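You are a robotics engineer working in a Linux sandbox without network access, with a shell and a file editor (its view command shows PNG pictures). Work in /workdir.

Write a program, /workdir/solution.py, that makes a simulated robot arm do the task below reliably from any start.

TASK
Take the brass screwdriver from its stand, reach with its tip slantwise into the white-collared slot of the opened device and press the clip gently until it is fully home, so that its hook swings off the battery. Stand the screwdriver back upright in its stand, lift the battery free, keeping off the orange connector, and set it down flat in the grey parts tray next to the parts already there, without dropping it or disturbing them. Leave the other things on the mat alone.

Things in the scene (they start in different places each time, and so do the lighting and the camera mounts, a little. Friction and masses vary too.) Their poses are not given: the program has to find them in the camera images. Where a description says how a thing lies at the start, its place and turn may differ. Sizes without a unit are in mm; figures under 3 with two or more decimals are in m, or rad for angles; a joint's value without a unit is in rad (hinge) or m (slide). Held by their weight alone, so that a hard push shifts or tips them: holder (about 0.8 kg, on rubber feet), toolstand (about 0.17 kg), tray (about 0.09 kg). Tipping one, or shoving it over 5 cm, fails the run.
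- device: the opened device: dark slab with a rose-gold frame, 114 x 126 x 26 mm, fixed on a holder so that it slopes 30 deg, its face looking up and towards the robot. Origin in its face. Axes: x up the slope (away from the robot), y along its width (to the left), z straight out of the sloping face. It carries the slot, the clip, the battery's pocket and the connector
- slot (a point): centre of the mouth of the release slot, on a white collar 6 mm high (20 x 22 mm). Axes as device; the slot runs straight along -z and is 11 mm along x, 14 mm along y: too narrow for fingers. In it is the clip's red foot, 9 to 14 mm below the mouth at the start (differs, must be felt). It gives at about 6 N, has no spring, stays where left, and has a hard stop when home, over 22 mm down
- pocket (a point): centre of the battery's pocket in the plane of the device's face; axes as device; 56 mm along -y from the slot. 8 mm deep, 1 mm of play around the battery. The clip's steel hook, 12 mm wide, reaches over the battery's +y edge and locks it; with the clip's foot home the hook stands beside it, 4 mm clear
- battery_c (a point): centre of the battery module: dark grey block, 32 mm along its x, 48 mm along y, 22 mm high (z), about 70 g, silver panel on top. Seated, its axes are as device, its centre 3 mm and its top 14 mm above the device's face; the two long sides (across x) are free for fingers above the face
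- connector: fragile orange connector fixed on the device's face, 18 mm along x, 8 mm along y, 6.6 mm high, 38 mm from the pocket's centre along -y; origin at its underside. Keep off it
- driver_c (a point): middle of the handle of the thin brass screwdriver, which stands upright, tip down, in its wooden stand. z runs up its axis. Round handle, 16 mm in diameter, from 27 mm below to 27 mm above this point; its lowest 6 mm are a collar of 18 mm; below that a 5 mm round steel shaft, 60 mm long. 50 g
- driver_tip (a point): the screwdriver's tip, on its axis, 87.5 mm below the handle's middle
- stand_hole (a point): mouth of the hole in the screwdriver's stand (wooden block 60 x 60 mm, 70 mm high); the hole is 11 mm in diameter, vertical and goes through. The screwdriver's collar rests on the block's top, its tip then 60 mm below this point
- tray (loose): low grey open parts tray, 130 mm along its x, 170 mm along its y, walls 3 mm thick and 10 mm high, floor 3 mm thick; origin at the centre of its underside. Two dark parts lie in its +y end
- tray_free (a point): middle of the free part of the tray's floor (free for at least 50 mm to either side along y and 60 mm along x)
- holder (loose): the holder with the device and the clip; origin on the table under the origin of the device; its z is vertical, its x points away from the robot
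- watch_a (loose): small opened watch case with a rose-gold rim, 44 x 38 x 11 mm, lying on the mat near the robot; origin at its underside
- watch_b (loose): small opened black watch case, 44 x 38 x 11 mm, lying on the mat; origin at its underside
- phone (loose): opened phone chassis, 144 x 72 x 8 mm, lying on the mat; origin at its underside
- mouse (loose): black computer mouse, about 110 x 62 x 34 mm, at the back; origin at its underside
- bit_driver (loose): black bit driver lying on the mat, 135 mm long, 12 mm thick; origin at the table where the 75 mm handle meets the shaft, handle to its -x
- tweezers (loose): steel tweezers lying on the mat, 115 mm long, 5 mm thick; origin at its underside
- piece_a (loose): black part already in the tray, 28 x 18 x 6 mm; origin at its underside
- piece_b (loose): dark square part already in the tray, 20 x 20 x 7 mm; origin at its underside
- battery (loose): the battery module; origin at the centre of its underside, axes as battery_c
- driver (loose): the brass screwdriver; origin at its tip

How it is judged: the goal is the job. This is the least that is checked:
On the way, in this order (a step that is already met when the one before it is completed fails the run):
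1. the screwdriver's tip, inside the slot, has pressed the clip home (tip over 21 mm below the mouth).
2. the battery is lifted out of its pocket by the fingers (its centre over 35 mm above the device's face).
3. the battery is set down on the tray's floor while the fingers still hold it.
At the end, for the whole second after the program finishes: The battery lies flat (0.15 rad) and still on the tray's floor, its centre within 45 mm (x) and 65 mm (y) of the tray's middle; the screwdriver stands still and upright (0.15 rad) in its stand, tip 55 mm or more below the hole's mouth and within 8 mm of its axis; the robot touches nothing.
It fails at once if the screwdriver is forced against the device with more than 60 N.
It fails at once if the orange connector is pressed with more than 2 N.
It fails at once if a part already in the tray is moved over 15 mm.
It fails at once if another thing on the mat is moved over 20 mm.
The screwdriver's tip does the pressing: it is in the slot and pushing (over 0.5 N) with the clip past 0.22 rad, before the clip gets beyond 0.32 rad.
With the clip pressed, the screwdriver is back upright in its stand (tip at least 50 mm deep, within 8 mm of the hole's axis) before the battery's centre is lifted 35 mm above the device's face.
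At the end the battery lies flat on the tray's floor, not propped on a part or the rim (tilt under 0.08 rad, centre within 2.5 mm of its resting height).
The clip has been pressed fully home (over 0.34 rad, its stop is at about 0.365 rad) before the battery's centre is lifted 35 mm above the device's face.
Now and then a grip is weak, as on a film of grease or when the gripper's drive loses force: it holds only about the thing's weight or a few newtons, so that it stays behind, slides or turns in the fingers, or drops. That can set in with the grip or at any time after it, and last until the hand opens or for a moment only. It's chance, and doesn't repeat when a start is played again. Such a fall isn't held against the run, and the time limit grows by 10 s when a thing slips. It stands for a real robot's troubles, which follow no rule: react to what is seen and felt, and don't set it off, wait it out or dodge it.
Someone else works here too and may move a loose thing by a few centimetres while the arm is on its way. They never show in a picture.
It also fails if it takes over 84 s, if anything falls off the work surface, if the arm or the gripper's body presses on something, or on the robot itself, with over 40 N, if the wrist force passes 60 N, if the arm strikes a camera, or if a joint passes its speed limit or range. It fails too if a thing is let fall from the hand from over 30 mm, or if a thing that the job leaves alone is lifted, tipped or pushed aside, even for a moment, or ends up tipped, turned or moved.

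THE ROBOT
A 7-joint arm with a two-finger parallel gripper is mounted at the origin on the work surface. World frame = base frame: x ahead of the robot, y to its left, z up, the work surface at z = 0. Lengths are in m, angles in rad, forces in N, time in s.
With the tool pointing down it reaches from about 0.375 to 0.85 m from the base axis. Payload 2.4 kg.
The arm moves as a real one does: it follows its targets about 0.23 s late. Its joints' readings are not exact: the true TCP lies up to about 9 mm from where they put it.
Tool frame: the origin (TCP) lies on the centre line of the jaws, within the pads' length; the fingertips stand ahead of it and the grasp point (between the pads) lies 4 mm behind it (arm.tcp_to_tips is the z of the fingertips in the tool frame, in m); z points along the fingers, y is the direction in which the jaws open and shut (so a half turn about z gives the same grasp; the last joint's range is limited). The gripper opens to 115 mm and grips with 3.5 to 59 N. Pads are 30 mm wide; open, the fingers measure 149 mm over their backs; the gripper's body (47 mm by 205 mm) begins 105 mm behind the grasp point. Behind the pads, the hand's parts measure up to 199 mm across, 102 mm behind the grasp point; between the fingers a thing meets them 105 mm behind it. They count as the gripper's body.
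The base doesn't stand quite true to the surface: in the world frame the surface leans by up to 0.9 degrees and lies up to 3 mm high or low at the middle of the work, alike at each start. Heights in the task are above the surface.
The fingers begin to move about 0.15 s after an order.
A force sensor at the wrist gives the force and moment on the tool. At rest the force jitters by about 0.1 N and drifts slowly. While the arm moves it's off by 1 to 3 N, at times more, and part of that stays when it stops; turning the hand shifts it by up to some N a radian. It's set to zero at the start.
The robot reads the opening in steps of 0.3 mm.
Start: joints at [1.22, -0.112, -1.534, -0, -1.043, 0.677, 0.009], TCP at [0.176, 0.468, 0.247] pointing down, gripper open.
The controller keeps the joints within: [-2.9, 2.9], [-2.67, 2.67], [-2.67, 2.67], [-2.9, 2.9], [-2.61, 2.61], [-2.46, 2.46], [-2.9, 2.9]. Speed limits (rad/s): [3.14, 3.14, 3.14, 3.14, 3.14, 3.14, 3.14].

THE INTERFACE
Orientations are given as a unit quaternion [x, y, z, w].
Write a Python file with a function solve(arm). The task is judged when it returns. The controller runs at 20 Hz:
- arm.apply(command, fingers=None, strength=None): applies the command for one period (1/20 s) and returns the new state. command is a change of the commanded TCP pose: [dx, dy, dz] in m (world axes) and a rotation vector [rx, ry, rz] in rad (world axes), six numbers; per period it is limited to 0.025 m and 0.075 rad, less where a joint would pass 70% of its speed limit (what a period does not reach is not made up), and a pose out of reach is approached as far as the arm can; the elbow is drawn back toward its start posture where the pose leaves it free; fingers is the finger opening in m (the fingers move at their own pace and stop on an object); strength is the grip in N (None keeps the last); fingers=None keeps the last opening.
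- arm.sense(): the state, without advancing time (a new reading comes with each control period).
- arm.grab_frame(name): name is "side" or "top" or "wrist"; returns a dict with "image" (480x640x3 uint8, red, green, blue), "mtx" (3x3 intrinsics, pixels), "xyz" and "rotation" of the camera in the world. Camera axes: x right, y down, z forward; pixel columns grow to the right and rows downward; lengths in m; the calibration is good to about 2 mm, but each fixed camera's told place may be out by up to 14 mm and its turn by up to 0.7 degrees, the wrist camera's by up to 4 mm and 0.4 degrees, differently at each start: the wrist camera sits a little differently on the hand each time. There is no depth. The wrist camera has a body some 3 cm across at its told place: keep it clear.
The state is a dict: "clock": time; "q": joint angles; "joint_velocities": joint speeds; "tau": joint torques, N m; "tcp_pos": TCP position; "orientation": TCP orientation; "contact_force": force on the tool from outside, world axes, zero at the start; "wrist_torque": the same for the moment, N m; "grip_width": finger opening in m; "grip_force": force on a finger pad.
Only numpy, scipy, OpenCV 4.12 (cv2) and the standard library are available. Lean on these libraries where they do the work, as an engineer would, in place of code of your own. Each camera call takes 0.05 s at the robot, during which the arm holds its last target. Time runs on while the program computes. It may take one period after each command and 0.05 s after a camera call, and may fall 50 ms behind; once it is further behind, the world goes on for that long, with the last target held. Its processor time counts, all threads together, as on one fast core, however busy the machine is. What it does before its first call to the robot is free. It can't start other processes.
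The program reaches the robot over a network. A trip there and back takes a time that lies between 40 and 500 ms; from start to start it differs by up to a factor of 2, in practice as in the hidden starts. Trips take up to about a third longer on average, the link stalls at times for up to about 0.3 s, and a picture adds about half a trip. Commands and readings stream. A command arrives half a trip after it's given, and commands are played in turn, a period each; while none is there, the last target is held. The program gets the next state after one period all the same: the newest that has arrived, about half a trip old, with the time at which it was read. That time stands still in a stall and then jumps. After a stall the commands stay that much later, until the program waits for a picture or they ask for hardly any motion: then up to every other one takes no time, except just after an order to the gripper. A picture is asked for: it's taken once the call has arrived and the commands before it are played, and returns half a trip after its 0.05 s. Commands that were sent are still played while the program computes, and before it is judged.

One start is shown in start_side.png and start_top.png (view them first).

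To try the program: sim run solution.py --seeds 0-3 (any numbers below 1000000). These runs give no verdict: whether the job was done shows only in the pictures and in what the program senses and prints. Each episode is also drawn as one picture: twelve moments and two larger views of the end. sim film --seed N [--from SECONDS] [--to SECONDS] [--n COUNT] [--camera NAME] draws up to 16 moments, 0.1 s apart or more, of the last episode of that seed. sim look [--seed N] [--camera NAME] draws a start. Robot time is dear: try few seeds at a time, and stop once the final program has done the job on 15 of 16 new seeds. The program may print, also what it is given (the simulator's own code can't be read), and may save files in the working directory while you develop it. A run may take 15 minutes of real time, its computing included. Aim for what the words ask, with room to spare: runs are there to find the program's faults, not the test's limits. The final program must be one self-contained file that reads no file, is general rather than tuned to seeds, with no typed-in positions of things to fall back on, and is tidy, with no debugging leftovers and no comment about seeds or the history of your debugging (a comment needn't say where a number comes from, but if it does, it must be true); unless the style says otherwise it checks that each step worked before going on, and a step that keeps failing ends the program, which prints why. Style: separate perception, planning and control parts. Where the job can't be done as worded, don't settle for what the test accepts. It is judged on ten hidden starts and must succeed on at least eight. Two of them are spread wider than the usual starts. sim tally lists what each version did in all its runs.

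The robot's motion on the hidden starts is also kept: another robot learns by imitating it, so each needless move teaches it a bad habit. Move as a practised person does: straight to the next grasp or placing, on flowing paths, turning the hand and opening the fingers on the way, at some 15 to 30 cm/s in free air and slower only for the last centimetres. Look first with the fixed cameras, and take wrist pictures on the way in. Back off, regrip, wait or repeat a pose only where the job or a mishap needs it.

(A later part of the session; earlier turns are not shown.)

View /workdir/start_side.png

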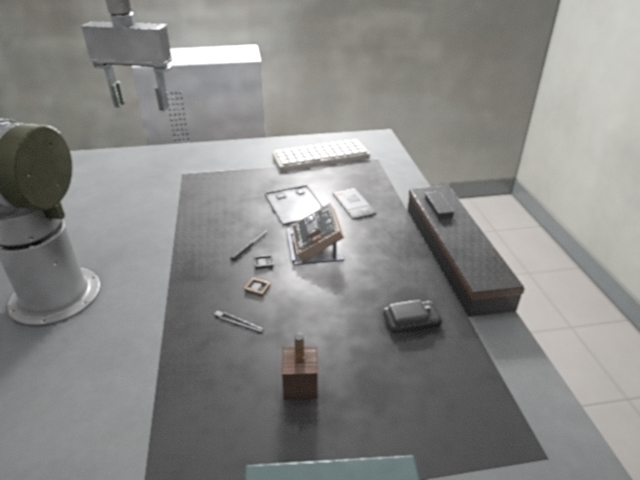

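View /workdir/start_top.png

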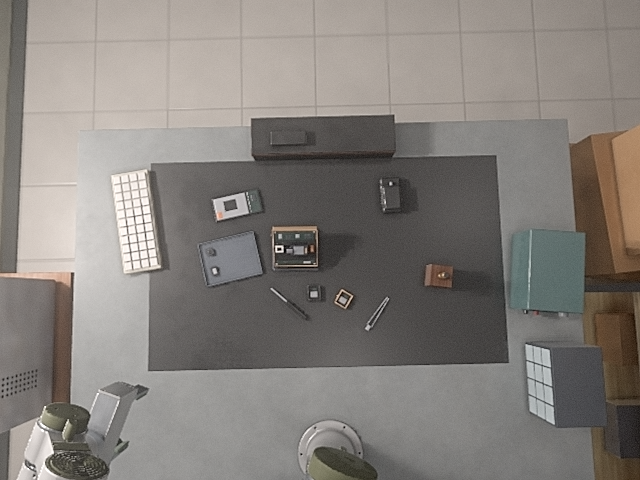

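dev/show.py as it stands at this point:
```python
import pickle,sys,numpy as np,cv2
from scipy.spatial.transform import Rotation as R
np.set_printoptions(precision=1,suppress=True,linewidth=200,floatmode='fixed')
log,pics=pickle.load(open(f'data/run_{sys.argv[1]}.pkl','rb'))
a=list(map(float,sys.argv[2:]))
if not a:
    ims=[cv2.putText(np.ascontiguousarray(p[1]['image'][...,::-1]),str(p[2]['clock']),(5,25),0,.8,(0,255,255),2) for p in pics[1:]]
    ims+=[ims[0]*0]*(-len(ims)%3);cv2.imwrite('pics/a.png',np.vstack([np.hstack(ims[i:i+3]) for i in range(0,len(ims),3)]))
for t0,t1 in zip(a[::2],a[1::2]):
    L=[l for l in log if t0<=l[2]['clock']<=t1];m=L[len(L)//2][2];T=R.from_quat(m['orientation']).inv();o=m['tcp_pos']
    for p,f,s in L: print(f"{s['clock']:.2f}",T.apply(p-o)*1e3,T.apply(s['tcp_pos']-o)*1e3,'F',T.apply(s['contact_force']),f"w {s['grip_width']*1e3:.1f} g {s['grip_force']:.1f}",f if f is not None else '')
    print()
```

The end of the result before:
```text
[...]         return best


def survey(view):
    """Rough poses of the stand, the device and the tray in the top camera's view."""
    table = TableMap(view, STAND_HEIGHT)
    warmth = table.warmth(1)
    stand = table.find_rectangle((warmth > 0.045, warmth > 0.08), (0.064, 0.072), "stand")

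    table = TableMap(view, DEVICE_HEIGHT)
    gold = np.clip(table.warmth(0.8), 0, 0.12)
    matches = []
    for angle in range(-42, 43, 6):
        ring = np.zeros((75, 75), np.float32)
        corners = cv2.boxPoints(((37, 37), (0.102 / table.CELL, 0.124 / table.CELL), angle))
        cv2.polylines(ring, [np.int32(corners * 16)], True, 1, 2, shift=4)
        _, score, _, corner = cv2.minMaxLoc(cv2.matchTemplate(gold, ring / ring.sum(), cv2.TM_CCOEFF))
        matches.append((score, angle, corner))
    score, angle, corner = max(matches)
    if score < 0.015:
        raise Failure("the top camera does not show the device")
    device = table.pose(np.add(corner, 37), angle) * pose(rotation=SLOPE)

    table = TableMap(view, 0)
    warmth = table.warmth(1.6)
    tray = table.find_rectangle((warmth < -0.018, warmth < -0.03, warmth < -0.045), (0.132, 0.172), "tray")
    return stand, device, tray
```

```bash
cd /workdir && cat dev/show.py; cat dev/p3_plan.py; python3 dev/show.py 129278 18 29.5; python3 dev/show.py 129278; ls data | wc -l; ls data | sed 's/_.*//' | sort | uniq -c
```

View /workdir/pics/a.png

```text
import pickle,sys,numpy as np,cv2
from scipy.spatial.transform import Rotation as R
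np.set_printoptions(precision=1,suppress=True,linewidth=200,floatmode='fixed')
log,pics=pickle.load(open(f'data/run_{sys.argv[1]}.pkl','rb'))
a=list(map(float,sys.argv[2:]))
if not a:
    ims=[cv2.putText(np.ascontiguousarray(p[1]['image'][...,::-1]),str(p[2]['clock']),(5,25),0,.8,(0,255,255),2) for p in pics[1:]]
    ims+=[ims[0]*0]*(-len(ims)%3);cv2.imwrite('pics/a.png',np.vstack([np.hstack(ims[i:i+3]) for i in range(0,len(ims),3)]))
for t0,t1 in zip(a[::2],a[1::2]):
    L=[l for l in log if t0<=l[2]['clock']<=t1];m=L[len(L)//2][2];T=R.from_quat(m['orientation']).inv();o=m['tcp_pos']
    for p,f,s in L: print(f"{s['clock']:.2f}",T.apply(p-o)*1e3,T.apply(s['tcp_pos']-o)*1e3,'F',T.apply(s['contact_force']),f"w {s['grip_width']*1e3:.1f} g {s['grip_force']:.1f}",f if f is not None else '')
    print()
# ======================================================================================
# Planning
# ======================================================================================

FAST, NEAR, SLOW, PRESS, FEEL = 0.28, 0.12, 0.032, 0.016, 0.006  # speeds, from free air to feeling for a stop
ACCELERATION = 0.8
TURN_ARM = 0.22  # a turn counts as the way that a point this far from its axis goes

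# The hand over a thing's frame: fingers along -z, jaws along x, the camera on the +y side.
HAND_DOWN = Rotation.from_matrix([[0, -1, 0], [-1, 0, 0], [0, 0, -1]])

DRIVER_REACH = SHAFT_LENGTH + 17 * MM  # TCP to tip, with the fingertips just above the collar
BATTERY_GRASP = 8.5 * MM  # TCP above the battery's centre: the fingertips clear the device's face

# A straight stretch of a path; the corner at its end is rounded over the length `blend`.
Leg = namedtuple("Leg", "pose speed blend", defaults=(FAST, 0.0))


def hand_over(frame, height):
    """Hand pose with the TCP at a height on the frame's z axis."""
    return frame * pose(height * UP, HAND_DOWN)


def level(frame, yaw):
    """An upright frame with the given yaw at the same place."""
    return pose(frame.translation, about_z(yaw))


def backed_off(hand, distance):
    return raised(hand, -distance)


def wrapped(angle):
    return (angle + np.pi) % (2 * np.pi) - np.pi


def middle_yaw(position):
    """The hand's yaw that leaves the last joint in the middle of its range: the camera faces outwards."""
    return np.arctan2(position[1], position[0]) - np.pi / 2


def coordinates(hand):
    """Position, tilt and yaw of the hand, the yaw counted so that no turn crosses the last joint's gap."""
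    tilt = Rotation.align_vectors([axis(hand, 2)], [-UP])[0]
    yaw = (tilt.inv() * hand.rotation * HAND_DOWN.inv()).as_rotvec()[2]
    middle = middle_yaw(hand.translation)
    return np.r_[hand.translation, TURN_ARM * np.r_[tilt.as_rotvec()[:2], middle + wrapped(yaw - middle)]]


def hand_poses(path):
    """The inverse of coordinates, for many rows."""
    turns = path[:, 3:] / TURN_ARM
    tilt, yaw = Rotation.from_rotvec(turns * (1, 1, 0)), Rotation.from_rotvec(turns * UP)
    return pose(path[:, :3], tilt * yaw * HAND_DOWN)


def handier(hand):
    """Of a grasp and its half turn, the one that keeps the last joint away from its limits."""
    easy = (about_z(middle_yaw(hand.translation) + 0.5) * HAND_DOWN).apply((0, 1, 0))
    return hand if axis(hand, 1) @ easy > 0 else hand * pose(rotation=about_z(np.pi))


def lying_driver_grasp(handle):
    """A grasp that slants towards the tip, so that the hand stays clear of the stand when the tip is down."""
    slant = Rotation.from_euler("y", -30, degrees=True) * about_z(-np.pi / 2) * HAND_DOWN
    return handier(handle * pose([3 * MM, 0, 8 * MM], slant))


def lying_battery_grasp(battery):
    """The battery's frame with z to the face that is to end up on top, and the hand's pose for it.

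    A battery on its side or end is gripped slantwise, so that swinging the hand over lays it flat.
    """
    if axis(battery, 2)[2] < -0.7:
        battery = battery * pose(rotation=Rotation.from_euler("y", np.pi))
    if axis(battery, 2)[2] > 0.7:
        return battery, handier(hand_over(battery, BATTERY_GRASP))
    face = axis(battery, 2)
    slant = Rotation.align_vectors([-(face + UP), np.cross(face, UP)], [UP, (0, 1, 0)])[0]
    height = battery.rotation.apply(BATTERY_BOX)[:, 2].max() - 12 * MM
    return battery, handier(pose(battery.translation + 8.5 * MM * face + height * UP, slant))


def plan_path(start, legs):
    """Hand poses, one per period, along the legs, within their speeds and the acceleration."""
    knots = [coordinates(start)] + [coordinates(leg.pose) for leg in legs]
    points, limits = [knots[0][None]], [[0.0]]

    def add_curve(control, end, speed):
        begin = points[-1][-1]
        length = np.linalg.norm(control - begin) + np.linalg.norm(end - control)
        if length > 1e-6:
            u = np.linspace(0, 1, int(length / MM) + 3)[1:, None]
            points.append((1 - u) ** 2 * begin + 2 * u * (1 - u) * control + u ** 2 * end)
            limits.append(np.full(len(u), speed))

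    for leg, before, corner, after in zip(legs, knots, knots[1:], knots[2:] + knots[-1:]):
        entry, leave = (corner + (k - corner) * min(0.5, leg.blend / max(np.linalg.norm(k - corner), 1e-9))
                        for k in (before, after))
        add_curve((points[-1][-1] + entry) / 2, entry, leg.speed)
        add_curve(corner, leave, leg.speed)
    if len(points) == 1:
        return []

    points, speed = np.concatenate(points), np.concatenate(limits)
    steps = np.maximum(np.linalg.norm(np.diff(points, axis=0), axis=1), 1e-9)
    bend = np.linalg.norm(np.diff(np.diff(points, axis=0) / steps[:, None], axis=0), axis=1) / steps[1:]
    speed[1:-1] = np.minimum(speed[1:-1], np.sqrt(1.5 * ACCELERATION / np.maximum(bend, 1e-6)))
    speed[-1] = 0
    gain = 2 * ACCELERATION * np.r_[0, np.cumsum(steps)]
    rising = np.minimum.accumulate(speed ** 2 - gain) + gain
    falling = np.minimum.accumulate((speed ** 2 + gain)[::-1])[::-1] - gain
    speed = np.sqrt(np.maximum(np.minimum(rising, falling), 1e-10))
    times = np.r_[0, np.cumsum(2 * steps / (speed[1:] + speed[:-1]))]
    ticks = np.linspace(0, times[-1], int(np.ceil(times[-1] / PERIOD)) + 1)[1:]
    return hand_poses(np.column_stack([np.interp(ticks, times, column) for column in points.T]))


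18.05 [  91.2   54.4 -151.2] [ 164.2   92.3 -182.4] F [ 1.2 -0.4 -0.2] w 60.1 g 0.0 
18.10 [  80.8   48.5 -146.9] [ 154.3   86.4 -178.9] F [ 1.6  0.9 -0.8] w 60.1 g 0.0 
18.15 [  70.3   42.6 -142.5] [ 144.3   80.5 -175.2] F [ 1.4  1.3 -0.7] w 60.1 g 0.0 
18.20 [  59.9   36.8 -138.2] [ 134.1   74.6 -171.2] F [ 2.1 -0.4 -1.1] w 60.1 g 0.0 
18.24 [  49.5   30.9 -133.9] [ 125.4   69.8 -167.8] F [ 3.2 -1.5 -0.5] w 60.1 g 0.0 
18.29 [  39.2   25.1 -129.4] [ 114.9   64.2 -163.7] F [-0.5  0.6  0.3] w 60.1 g 0.0 
18.35 [  29.0   19.3 -124.3] [ 102.3   57.7 -158.9] F [ 0.6  0.3 -0.5] w 60.1 g 0.0 
18.39 [  19.3   13.8 -117.9] [  93.3   53.3 -155.4] F [ 0.7 -1.0 -1.7] w 60.1 g 0.0 
18.45 [  10.5    8.9 -110.0] [  80.6   47.0 -150.4] F [-1.3 -0.5  0.2] w 60.1 g 0.0 
18.50 [   4.1    5.2 -101.1] [  70.2   41.1 -146.0] F [-0.1 -0.6 -2.9] w 60.1 g 0.0 
18.55 [  0.3   3.0 -91.9] [  60.0   35.1 -141.7] F [0.3 0.4 0.2] w 60.1 g 0.0 
18.60 [ -1.2   2.1 -82.2] [  49.8   28.9 -137.0] F [-0.4  0.3  0.6] w 60.1 g 0.0 
18.65 [ -1.1   2.1 -71.8] [  39.9   23.0 -131.8] F [ 0.4  0.4 -1.0] w 60.1 g 0.0 
18.70 [ -1.0   2.1 -63.1] [  30.4   17.3 -125.8] F [ 0.1 -0.8 -1.4] w 60.1 g 0.0 
18.75 [ -0.9   2.1 -56.3] [  21.9   12.5 -118.9] F [ 0.2 -0.7 -1.2] w 60.1 g 0.0 
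18.80 [ -0.8   2.1 -51.4] [  14.9    8.7 -111.2] F [-1.0  0.6  0.2] w 60.1 g 0.0 
18.85 [ -0.8   2.2 -48.5] [   9.7    5.7 -103.4] F [-1.6  1.7  0.4] w 60.1 g 0.0 
18.90 [ -0.7   2.2 -47.5] [  6.1   2.6 -95.7] F [-0.3  1.9 -0.5] w 60.1 g 0.0 
19.19 [ -0.7   2.2 -46.6] [ -0.4   3.6 -54.0] F [-0.2  0.4  0.7] w 60.1 g 0.0 0.046
19.24 [ -0.7   2.2 -43.8] [ -0.2   3.0 -51.8] F [-0.1 -0.6 -0.1] w 60.1 g 0.0 
19.28 [ -0.6   2.2 -39.1] [ -0.1   2.4 -50.7] F [ 0.3 -0.3 -0.3] w 60.1 g 0.0 
19.34 [ -0.5   2.2 -32.5] [ -0.0   1.9 -49.6] F [ 0.3  0.1 -0.3] w 60.1 g 0.0 
19.38 [ -0.4   2.2 -24.6] [ -0.1   1.7 -49.0] F [-0.1  0.3 -0.1] w 60.1 g 0.0 
19.44 [ -0.3   2.2 -18.1] [ -0.0   1.5 -48.0] F [-0.4  0.0 -0.7] w 57.2 g 0.0 
19.49 [ -0.3   2.2 -13.5] [  0.1   1.1 -46.5] F [-0.3  0.2 -0.7] w 52.3 g 0.0 
19.52 [ -0.2   2.2 -10.4] [  0.2   0.8 -44.9] F [-0.1 -0.1 -0.9] w 49.1 g 0.0 
19.59 [-0.2  2.2 -7.5] [  0.3   0.9 -39.7] F [ 0.2 -0.6 -2.3] w 46.8 g 0.0 
19.63 [-0.1  2.2 -4.6] [ -0.1   1.8 -35.1] F [ 0.3 -1.0 -1.6] w 46.3 g 0.0 
19.68 [-0.1  2.2 -2.0] [ -0.7   3.7 -28.9] F [ 1.1 -1.2 -0.7] w 46.0 g 0.0 
19.73 [-0.1  2.2 -1.1] [ -1.5   5.7 -22.8] F [ 0.6 -0.0  0.6] w 46.0 g 0.0 
19.79 [-0.1  2.2 -1.1] [ -2.1   7.5 -16.7] F [ 0.8 -0.2  1.9] w 46.0 g 0.0 
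19.84 [-0.1  2.2 -1.1] [ -2.2   7.7 -12.5] F [0.0 0.2 1.3] w 46.0 g 0.0 
19.89 [-0.1  2.2 -1.1] [-1.9  6.3 -9.7] F [ -3.1   1.1 -23.2] w 46.0 g 16.1 
19.94 [-1.9  6.3 -9.7] [-0.5  1.4 -8.4] F [-1.7 -4.2 -5.3] w 46.0 g 2.6 
19.98 [ -1.8   6.2 -10.6] [ 0.1  0.6 -6.1] F [ 0.1 -2.1 -1.0] w 46.0 g 0.3 0.06
20.04 [ -1.7   5.7 -13.5] [-0.7  4.7 -3.0] F [ 0.4  1.0 -0.5] w 46.0 g 0.0 
20.09 [ -1.4   4.9 -18.3] [-1.7  5.9 -1.5] F [-0.6  1.1  1.5] w 46.0 g 0.2 
20.14 [ -1.1   3.9 -24.2] [-1.2  5.4 -1.8] F [-0.3  1.7 -0.1] w 46.0 g 0.2 
20.18 [ -0.9   3.1 -30.0] [-0.6  3.8 -2.9] F [-0.1  1.0 -0.5] w 46.0 g 0.2 
20.24 [ -0.7   2.4 -35.9] [-0.6  1.4 -5.6] F [ 0.7 -0.4 -0.2] w 46.8 g 0.0 
20.28 [ -0.6   2.0 -41.9] [-1.2  0.6 -7.9] F [ 0.3 -0.7  0.1] w 50.2 g 0.0 
20.33 [ -0.5   1.8 -48.0] [ -2.2   0.7 -11.0] F [-1.1  0.0  0.6] w 55.4 g 0.0 
20.39 [ -0.5   1.6 -55.8] [ -2.9   0.9 -15.6] F [-2.1  0.3  0.7] w 58.8 g 0.0 
20.44 [ -0.5   1.4 -65.6] [ -2.8   0.9 -20.4] F [-1.5 -1.0  0.5] w 59.5 g 0.0 
20.49 [ -0.5   1.1 -75.2] [ -2.2   0.6 -25.7] F [-0.8  0.1 -0.3] w 59.8 g 0.0 
20.54 [ -0.4   0.9 -82.8] [ -1.6   0.3 -31.4] F [-0.1 -0.1 -0.3] w 60.1 g 0.0 
20.58 [ -0.4   0.8 -88.5] [ -1.3   0.3 -36.3] F [-0.8  0.5  0.0] w 60.1 g 0.0 
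20.64 [ -0.4   0.6 -92.3] [ -1.1   0.8 -43.8] F [-0.6 -1.2  0.3] w 60.1 g 0.0 
20.69 [ -0.4   0.5 -94.1] [ -1.0   1.0 -51.1] F [-0.6 -1.9  0.5] w 60.1 g 0.0 
20.74 [ -0.4   0.4 -93.6] [ -0.7   0.8 -58.9] F [-1.6  0.3 -0.0] w 60.1 g 0.0 
20.78 [ -0.4   0.3 -90.9] [ -0.4   0.7 -65.3] F [-1.4  0.2 -0.2] w 60.1 g 0.0 
20.84 [ -0.4   0.3 -86.3] [ -0.1   1.2 -73.3] F [-0.1 -1.2  0.1] w 60.1 g 0.0 
20.88 [ -0.4   0.3 -79.8] [ -0.1   1.9 -78.0] F [ 0.1 -1.0 -0.4] w 60.1 g 0.0 
20.93 [ -0.4   0.3 -71.2] [ -0.1   2.8 -82.5] F [-0.3  0.2 -1.7] w 60.1 g 0.0 
20.99 [ -0.4   0.3 -62.5] [  0.3   2.6 -86.0] F [-0.3 -0.1 -2.1] w 60.1 g 0.0 
21.04 [ -0.4   0.3 -55.6] [  0.6   1.5 -87.3] F [-0.0 -0.2 -0.8] w 60.1 g 0.0 
21.08 [ -0.4   0.3 -50.7] [  0.4   0.9 -87.2] F [ 0.7 -1.3 -0.4] w 60.1 g 0.0 
21.12 [ -0.4   0.3 -47.8] [ -0.5   1.3 -86.4] F [-0.6  0.5 -1.6] w 60.1 g 0.0 
21.18 [ -0.4   0.3 -46.8] [  0.3   1.4 -82.3] F [-1.0 -0.6 -3.1] w 60.1 g 0.0 
21.23 [ -0.4   0.3 -46.8] [  1.3   1.9 -76.4] F [ 0.6  0.1 -1.6] w 60.1 g 0.0 
21.29 [ -0.4   0.3 -46.8] [  0.8   2.6 -68.4] F [-0.3 -1.0  0.3] w 60.1 g 0.0 
21.34 [ -0.4   0.3 -46.8] [  0.4   3.4 -62.0] F [ 0.1 -0.0  1.4] w 60.1 g 0.0 
21.39 [ -0.4   0.3 -46.8] [ -0.1   4.0 -56.7] F [-0.4 -0.0  0.5] w 60.1 g 0.0 
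21.44 [ -0.4   0.3 -46.8] [ -0.5   4.2 -52.8] F [-0.6 -0.2  0.8] w 60.1 g 0.0 
21.49 [ -0.4   0.3 -46.8] [ -0.7   3.8 -50.3] F [-0.6  0.5  0.4] w 60.1 g 0.0 
21.54 [ -0.4   0.3 -46.8] [ -0.5   2.7 -49.0] F [-0.5  0.6  0.6] w 60.1 g 0.0 
21.57 [ -0.4   0.3 -46.8] [ -0.4   1.9 -48.5] F [-0.3  0.3  0.7] w 60.1 g 0.0 
21.64 [ -0.4   0.3 -46.8] [ -0.2   0.9 -47.8] F [ 0.2 -0.1  0.1] w 60.1 g 0.0 
21.96 [ -0.4   0.3 -45.9] [ -0.3   0.1 -46.8] F [ 0.2  0.2 -0.1] w 60.1 g 0.0 0.046
22.00 [ -0.4   0.3 -43.0] [ -0.3   0.1 -46.8] F [ 0.3  0.4 -0.1] w 60.1 g 0.0 
22.06 [ -0.4   0.3 -38.3] [ -0.3   0.1 -46.7] F [ 0.2  0.7 -0.2] w 60.1 g 0.0 
22.11 [ -0.5   0.3 -31.8] [ -0.3   0.1 -46.6] F [ 0.1  0.7 -0.4] w 60.1 g 0.0 
22.15 [ -0.5   0.3 -23.8] [ -0.2   0.0 -46.5] F [-0.1  0.6 -0.5] w 60.1 g 0.0 
22.21 [ -0.5   0.3 -17.3] [ -0.1  -0.3 -45.8] F [ 0.0 -0.1 -0.7] w 58.0 g 0.0 
22.26 [ -0.5   0.3 -12.7] [  0.0  -0.4 -44.3] F [ 0.4 -0.2 -0.7] w 53.3 g 0.0 
22.29 [-0.5  0.3 -9.7] [  0.0  -0.5 -42.6] F [-0.5 -0.9 -0.6] w 49.9 g 0.0 
22.35 [-0.5  0.3 -6.8] [ -0.0  -0.4 -38.2] F [-0.5 -0.1 -1.3] w 47.1 g 0.0 
22.39 [-0.5  0.3 -3.8] [ -0.1  -0.4 -34.1] F [-0.4 -0.4 -1.9] w 46.5 g 0.0 
22.46 [-0.5  0.3 -1.2] [ -0.4   0.5 -26.6] F [ 1.8  0.5 -0.4] w 46.0 g 0.0 
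22.51 [-0.5  0.3 -0.3] [ -0.8   1.6 -21.2] F [0.2 0.1 1.3] w 46.0 g 0.0 
22.56 [-0.5  0.3 -0.3] [ -1.1   2.2 -16.5] F [-0.3  0.0  1.2] w 46.0 g 0.0 
22.61 [-0.5  0.3 -0.3] [ -1.1   2.1 -12.5] F [0.7 1.1 0.3] w 46.0 g 0.0 
22.66 [-0.5  0.3 -0.3] [-0.8  1.6 -9.2] F [0.6 0.1 0.4] w 46.0 g 0.0 
22.71 [-0.5  0.3 -0.3] [-0.7  1.3 -6.4] F [ 0.9 -0.9 -1.3] w 46.0 g 0.3 
22.76 [-0.5  0.3 -0.3] [-0.7  1.4 -4.2] F [ 0.7  0.1 -1.3] w 46.0 g 0.2 0.0
22.81 [-0.5  0.3 -0.3] [-0.8  1.5 -2.6] F [ 0.1  0.8 -1.1] w 46.0 g 0.2 
22.86 [-0.5  0.3 -0.3] [-0.8  1.3 -1.7] F [-0.2  0.5 -0.7] w 46.0 g 0.2 
22.90 [-0.5  0.3 -0.3] [-0.6  0.9 -1.3] F [ 0.1  0.2 -0.9] w 46.0 g 0.2 
22.96 [-0.5  0.3 -0.3] [-0.5  0.5 -0.9] F [-0.7  0.2 -0.8] w 46.0 g 0.2 
23.00 [-0.5  0.3 -0.3] [-0.5  0.4 -0.7] F [-0.5  0.2 -0.2] w 45.0 g 0.2 
23.06 [-0.5  0.3 -0.3] [-0.5  0.6 -0.4] F [-0.3  0.1 -0.4] w 40.0 g 0.1 
23.11 [-0.5  0.3 -0.3] [-0.5  0.6 -0.3] F [-0.5  0.1 -0.1] w 35.1 g 33.4 
23.16 [-0.5  0.3 -0.3] [-0.5  0.4 -0.2] F [-0.5  0.3 -0.6] w 34.8 g 33.0 0.046
23.21 [-0.5  0.3 -0.3] [-0.5  0.5 -0.2] F [-0.5  0.5 -1.6] w 34.8 g 33.1 
23.24 [-0.5  0.3 -0.3] [-0.5  0.5 -0.2] F [-0.6  0.6 -1.6] w 34.8 g 33.1 
23.31 [-0.5  0.3 -0.3] [-0.5  0.5 -0.2] F [-0.7  0.7 -2.3] w 34.8 g 33.2 
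23.36 [-0.5  0.3 -0.3] [-0.5  0.4 -0.1] F [-0.8  0.7 -2.8] w 34.8 g 33.2 
23.41 [-0.5  0.3 -0.3] [-0.4  0.3 -0.1] F [-0.5  0.4 -0.9] w 36.4 g 0.1 
23.44 [-0.5  0.3 -0.3] [-0.2  0.0 -0.0] F [-0.5 -0.5 -0.4] w 39.3 g 0.1 
23.49 [-0.5  0.3 -1.3] [0.0 0.0 0.0] F [-0.3  0.1 -0.6] w 43.4 g 0.1 0.06
23.56 [-0.5  0.3 -4.1] [-0.1 -0.0  0.0] F [-0.1 -0.1 -0.3] w 45.2 g 0.0 
23.60 [-0.5  0.3 -8.8] [-0.1  0.1  0.1] F [-0.1  0.1 -0.3] w 45.8 g 0.0 
23.66 [ -0.5   0.3 -14.6] [-0.1  0.1  0.1] F [-0.1  0.0 -0.0] w 46.0 g 0.0 
23.71 [ -0.5   0.3 -20.5] [-0.1  0.0  0.0] F [ 0.1  0.0 -0.2] w 46.0 g 0.0 
23.74 [ -0.5   0.3 -26.3] [-0.0 -0.0  0.0] F [-0.1 -0.2 -0.2] w 46.5 g 0.0 
23.79 [ -0.5   0.3 -32.1] [-0.0  0.0 -0.1] F [ 0.3 -0.2  0.7] w 50.2 g 0.0 
23.85 [ -0.5   0.3 -38.0] [-0.8 -0.4 -2.1] F [0.4 1.3 0.9] w 56.2 g 0.0 
23.91 [ -0.5   0.3 -43.8] [-2.3 -2.4 -6.9] F [-1.2  1.2  1.5] w 58.8 g 0.2 
23.95 [ -0.5   0.2 -50.4] [ -2.2  -3.9 -11.3] F [ 0.4 -0.2  0.8] w 59.5 g 0.1 
24.01 [ -0.5   0.2 -58.9] [ -1.2  -4.9 -17.8] F [ 0.8 -0.7 -0.5] w 59.8 g 0.0 
24.06 [ -0.5   0.1 -69.0] [ -1.0  -4.4 -23.3] F [ 0.4 -0.5  1.3] w 60.1 g 0.0 
24.10 [ -0.6   0.0 -77.8] [ -1.1  -3.6 -27.9] F [ 0.1 -0.2  0.8] w 60.1 g 0.0 
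24.14 [ -0.6   0.0 -84.8] [ -1.1  -2.8 -32.5] F [ 0.5 -0.2 -0.7] w 60.1 g 0.0 
24.20 [ -0.6  -0.0 -89.8] [ -1.0  -1.8 -39.4] F [ 0.5 -0.7  0.1] w 60.1 g 0.0 
24.26 [ -0.6  -0.1 -93.0] [ -1.0  -1.3 -47.5] F [-1.1  0.7  0.6] w 60.1 g 0.0 
24.31 [ -0.6  -0.1 -94.2] [ -0.9  -1.5 -55.3] F [-0.2  0.9 -0.8] w 60.1 g 0.0 
24.36 [ -0.7  -0.1 -93.3] [ -0.6  -2.2 -63.5] F [ 0.1  0.9 -0.7] w 60.1 g 0.0 
24.41 [ -0.7  -0.1 -90.5] [ -0.3  -3.1 -71.3] F [ 0.1 -0.7 -2.0] w 60.1 g 0.0 
24.46 [ -0.7  -0.2 -85.7] [ -0.0  -3.6 -78.0] F [-0.1 -0.3 -1.4] w 60.1 g 0.0 
24.51 [ -0.7  -0.2 -79.1] [ -0.0  -3.5 -83.4] F [ 0.8  0.7 -1.1] w 60.1 g 0.0 
24.55 [ -0.7  -0.2 -70.6] [ -0.0  -3.2 -86.5] F [-0.2  0.3 -1.1] w 60.1 g 0.0 
24.59 [ -0.7  -0.2 -62.1] [ -0.0  -2.9 -88.5] F [-0.4 -0.1 -0.9] w 60.1 g 0.0 
24.66 [ -0.7  -0.2 -55.5] [  0.1  -2.7 -89.1] F [-0.1 -0.4 -1.1] w 60.1 g 0.0 
24.71 [ -0.7  -0.2 -50.7] [ -0.5  -1.3 -88.1] F [ 0.2  0.4 -1.5] w 60.1 g 0.0 
24.76 [ -0.7  -0.2 -47.9] [ -0.5   0.0 -85.6] F [ 0.1  0.4 -2.0] w 60.1 g 0.0 
24.81 [ -0.7  -0.2 -47.0] [  1.0   0.4 -80.6] F [ 0.1 -0.3 -2.0] w 60.1 g 0.0 
24.86 [ -0.7  -0.2 -47.0] [  1.6   0.9 -74.2] F [ 0.7 -1.2 -2.3] w 60.1 g 0.0 
24.89 [ -0.7  -0.2 -47.0] [  1.6   1.7 -69.6] F [ 0.3 -0.4 -1.1] w 60.1 g 0.0 
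24.96 [ -0.7  -0.2 -47.0] [  1.1   3.3 -61.1] F [-0.9  1.0  0.2] w 60.1 g 0.0 
25.01 [ -0.7  -0.2 -47.0] [  0.2   3.7 -56.0] F [0.3 0.3 0.1] w 60.1 g 0.0 
25.06 [ -0.7  -0.2 -47.0] [ -0.3   3.6 -52.5] F [-0.3  0.7 -0.1] w 60.1 g 0.0 
25.10 [ -0.7  -0.2 -47.0] [ -0.4   3.2 -50.5] F [0.4 0.5 0.2] w 60.1 g 0.0 
25.14 [ -0.7  -0.2 -47.0] [ -0.6   2.7 -49.1] F [ 1.0  0.6 -0.1] w 60.1 g 0.0 
25.21 [ -0.7  -0.2 -47.0] [ -0.7   2.1 -47.9] F [ 0.6  0.5 -0.3] w 60.1 g 0.0 
25.26 [ -0.7  -0.2 -47.0] [ -0.8   1.7 -47.4] F [ 0.2  0.6 -0.1] w 60.1 g 0.0 
25.54 [ -0.7  -0.2 -46.0] [ -0.9   0.9 -46.4] F [0.1 0.4 0.1] w 60.1 g 0.0 0.046
25.58 [ -0.7  -0.2 -43.2] [ -0.9   0.9 -46.4] F [ 0.2  0.4 -0.0] w 60.1 g 0.0 
25.63 [ -0.7  -0.2 -38.5] [ -0.9   0.9 -46.3] F [0.5 0.5 0.1] w 60.1 g 0.0 
25.68 [ -0.7  -0.2 -31.9] [ -0.9   0.9 -46.2] F [0.4 0.4 0.3] w 60.1 g 0.0 
25.74 [ -0.7  -0.2 -24.0] [ -0.9   0.7 -46.0] F [ 0.2  0.5 -0.1] w 60.1 g 0.0 
25.79 [ -0.7  -0.2 -17.5] [ -0.7   0.5 -45.3] F [-0.1  0.1 -0.3] w 58.0 g 0.0 
25.84 [ -0.7  -0.2 -12.9] [ -0.6   0.2 -43.7] F [ 0.6  0.2 -1.2] w 53.3 g 0.0 
25.89 [-0.7 -0.2 -9.8] [ -0.6   0.3 -40.6] F [ 0.1  0.0 -1.3] w 48.6 g 0.0 
25.94 [-0.7 -0.2 -6.9] [ -0.8   0.5 -36.3] F [ 0.6 -1.2 -0.5] w 46.8 g 0.0 
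25.98 [-0.7 -0.2 -4.0] [ -0.8   0.6 -32.8] F [-0.5  0.2 -1.7] w 46.5 g 0.0 
26.03 [-0.7 -0.2 -1.4] [ -0.9   1.0 -26.4] F [ 0.9 -0.3 -1.6] w 46.0 g 0.0 
26.08 [-0.7 -0.2 -0.5] [ -1.2   1.7 -21.1] F [ 0.4 -0.7  0.9] w 46.0 g 0.0 
26.13 [-0.7 -0.2 -0.5] [ -0.6   0.4 -19.1] F [ -1.0   2.5 -20.6] w 46.0 g 9.2 
26.18 [-0.6  0.1 -9.8] [  0.6  -4.2 -16.5] F [ -1.8  -2.8 -32.6] w 46.0 g 16.7 
26.24 [ -0.6   0.4 -19.1] [  1.7  -8.1 -14.3] F [ -3.6  -4.7 -43.8] w 46.0 g 21.7 
26.29 [ -0.6   0.4 -20.1] [  2.5 -11.0 -12.6] F [ -4.2  -6.6 -49.5] w 46.0 g 24.9 0.06
26.33 [ -0.6   0.3 -22.8] [  3.1 -13.1 -11.5] F [ -4.9  -7.0 -52.9] w 46.0 g 26.6 
26.38 [ -0.6   0.1 -27.5] [  3.5 -14.3 -10.9] F [ -5.0  -8.2 -50.5] w 45.8 g 25.4 
26.44 [ -0.7  -0.1 -33.2] [  3.5 -14.3 -11.0] F [ -3.7  -8.0 -32.6] w 45.8 g 16.1 
26.48 [ -0.7  -0.1 -39.0] [  3.4 -13.4 -11.3] F [ 1.8 -6.0 -9.3] w 46.0 g 4.7 
26.54 [ -0.7  -0.2 -44.8] [  0.7  -8.7 -12.6] F [-0.7  1.4 -0.2] w 46.8 g 0.0 
26.59 [ -0.7  -0.2 -51.6] [ -2.7  -4.3 -14.0] F [-1.2  0.8  0.6] w 51.0 g 0.0 
26.64 [ -0.7  -0.2 -60.3] [ -3.2  -2.4 -17.4] F [-0.2  1.4 -0.2] w 56.2 g 0.0 
26.69 [ -0.7  -0.2 -70.2] [ -2.4  -2.6 -22.2] F [ 1.1 -0.6 -0.2] w 58.8 g 0.0 
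26.74 [ -0.7  -0.2 -78.8] [ -1.8  -3.0 -27.8] F [-0.5  1.0  0.0] w 59.5 g 0.0 
26.79 [ -0.7  -0.2 -85.4] [ -1.4  -2.9 -33.7] F [-0.2  1.3 -0.6] w 59.8 g 0.0 
26.83 [ -0.7  -0.2 -90.2] [ -1.4  -2.3 -38.9] F [-0.1  0.1  0.4] w 59.8 g 0.0 
26.89 [ -0.7  -0.2 -93.2] [ -1.3  -1.6 -46.8] F [-0.5  0.0  0.0] w 60.1 g 0.0 
26.94 [ -0.7  -0.2 -94.2] [ -1.2  -1.8 -54.6] F [-1.2 -0.0 -0.2] w 60.1 g 0.0 
26.98 [ -0.7  -0.2 -93.1] [ -0.8  -2.4 -61.3] F [-0.5 -0.4 -0.5] w 60.1 g 0.0 
27.03 [ -0.7  -0.2 -90.2] [ -0.4  -3.3 -69.1] F [-1.5 -0.2 -1.2] w 60.1 g 0.0 
27.09 [ -0.7  -0.2 -85.3] [ -0.1  -3.7 -77.0] F [-0.3 -1.1  0.1] w 60.1 g 0.0 
27.13 [ -0.7  -0.2 -78.6] [ -0.2  -3.4 -81.5] F [-1.0 -0.3 -0.1] w 60.1 g 0.0 
27.18 [ -0.7  -0.2 -70.1] [ -0.3  -2.8 -85.6] F [-0.4  1.0 -0.5] w 60.1 g 0.0 
27.23 [ -0.7  -0.2 -61.8] [ -0.2  -2.5 -88.0] F [-0.5  1.0 -0.5] w 60.1 g 0.0 
27.27 [ -0.7  -0.2 -55.3] [ -0.1  -2.4 -88.7] F [-0.2  0.7 -0.7] w 60.1 g 0.0 
27.34 [ -0.7  -0.2 -50.6] [ -0.4  -1.5 -87.9] F [-0.4  0.1 -0.3] w 60.1 g 0.0 
27.39 [ -0.7  -0.2 -47.9] [ -0.4  -0.6 -86.1] F [-1.8  1.0 -1.0] w 60.1 g 0.0 
27.44 [ -0.7  -0.2 -46.9] [  1.1  -0.4 -81.5] F [ 1.0  0.1 -0.9] w 60.1 g 0.0 
27.49 [ -0.7  -0.2 -46.9] [  1.7   0.2 -75.1] F [ 0.4 -1.1 -1.4] w 60.1 g 0.0 
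27.53 [ -0.7  -0.2 -46.9] [  1.6   1.4 -69.4] F [ 0.2 -1.0 -0.7] w 60.1 g 0.0 
27.59 [ -0.7  -0.2 -46.9] [  1.2   3.0 -61.9] F [0.4 0.5 1.0] w 60.1 g 0.0 
27.63 [ -0.7  -0.2 -46.9] [  0.5   3.5 -57.4] F [-0.4  0.0  1.0] w 60.1 g 0.0 
27.68 [ -0.7  -0.2 -46.9] [ -0.1   3.5 -53.4] F [ 0.1 -0.3  0.9] w 60.1 g 0.0 
27.73 [ -0.7  -0.2 -46.9] [ -0.3   3.1 -50.8] F [-0.3 -0.2  0.2] w 60.1 g 0.0 
27.79 [ -0.7  -0.2 -46.9] [ -0.5   2.5 -48.9] F [-0.2  0.7  0.2] w 60.1 g 0.0 
27.83 [ -0.7  -0.2 -46.9] [ -0.6   2.1 -48.1] F [-0.2  0.3 -0.1] w 60.1 g 0.0 
27.89 [ -0.7  -0.2 -46.9] [ -0.7   1.6 -47.4] F [0.0 0.1 0.1] w 60.1 g 0.0 
28.18 [ -0.7  -0.2 -46.0] [ -0.9   0.8 -46.4] F [ 0.3  0.4 -0.1] w 60.1 g 0.0 0.046
28.23 [ -0.7  -0.2 -43.1] [ -0.9   0.8 -46.3] F [ 0.4  0.4 -0.3] w 60.1 g 0.0 
28.27 [ -0.7  -0.2 -38.4] [ -0.9   0.8 -46.3] F [ 0.4  0.3 -0.2] w 60.1 g 0.0 
28.32 [ -0.7  -0.2 -31.8] [ -0.9   0.8 -46.2] F [ 0.5  0.2 -0.1] w 60.1 g 0.0 
28.36 [ -0.7  -0.2 -23.9] [ -0.9   0.7 -46.1] F [ 0.4  0.1 -0.0] w 60.1 g 0.0 
28.43 [ -0.7  -0.2 -17.4] [ -0.7   0.4 -45.3] F [ 0.5  0.2 -0.6] w 58.0 g 0.0 
28.48 [ -0.7  -0.2 -12.9] [ -0.6   0.2 -43.6] F [ 0.5 -0.2 -0.6] w 53.3 g 0.0 
28.52 [-0.7 -0.2 -9.8] [ -0.6   0.3 -40.6] F [ 0.5  0.3 -0.6] w 48.6 g 0.0 
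28.57 [-0.7 -0.2 -6.9] [ -0.8   0.6 -36.1] F [ 0.2 -0.4 -0.5] w 46.8 g 0.0 
28.62 [-0.7 -0.2 -4.0] [ -1.0   0.9 -30.9] F [ 0.7 -0.4 -0.7] w 46.3 g 0.0 
28.67 [-0.7 -0.2 -1.4] [ -1.1   1.4 -26.4] F [ 0.0  0.4 -0.5] w 46.0 g 0.0 
28.73 [-0.7 -0.2 -0.4] [ -1.3   1.9 -20.5] F [-0.2  0.9 -0.3] w 46.0 g 0.0 
28.77 [-0.7 -0.2 -0.4] [ -1.4   2.1 -16.1] F [ 0.6  0.3 -0.1] w 46.0 g 0.0 
28.82 [-0.7 -0.2 -0.4] [ -1.3   1.7 -12.4] F [ 0.0 -0.1 -1.0] w 46.0 g 0.0 
28.88 [-0.7 -0.2 -0.4] [-1.3  1.9 -9.7] F [ -0.9   2.7 -18.9] w 46.0 g 9.8 
28.93 [-1.3  1.9 -9.7] [-0.7 -0.9 -8.3] F [ -1.4   0.8 -20.5] w 46.0 g 9.9 

70
      4 cal
     37 run
     24 start
      1 tops
      4 tour
```

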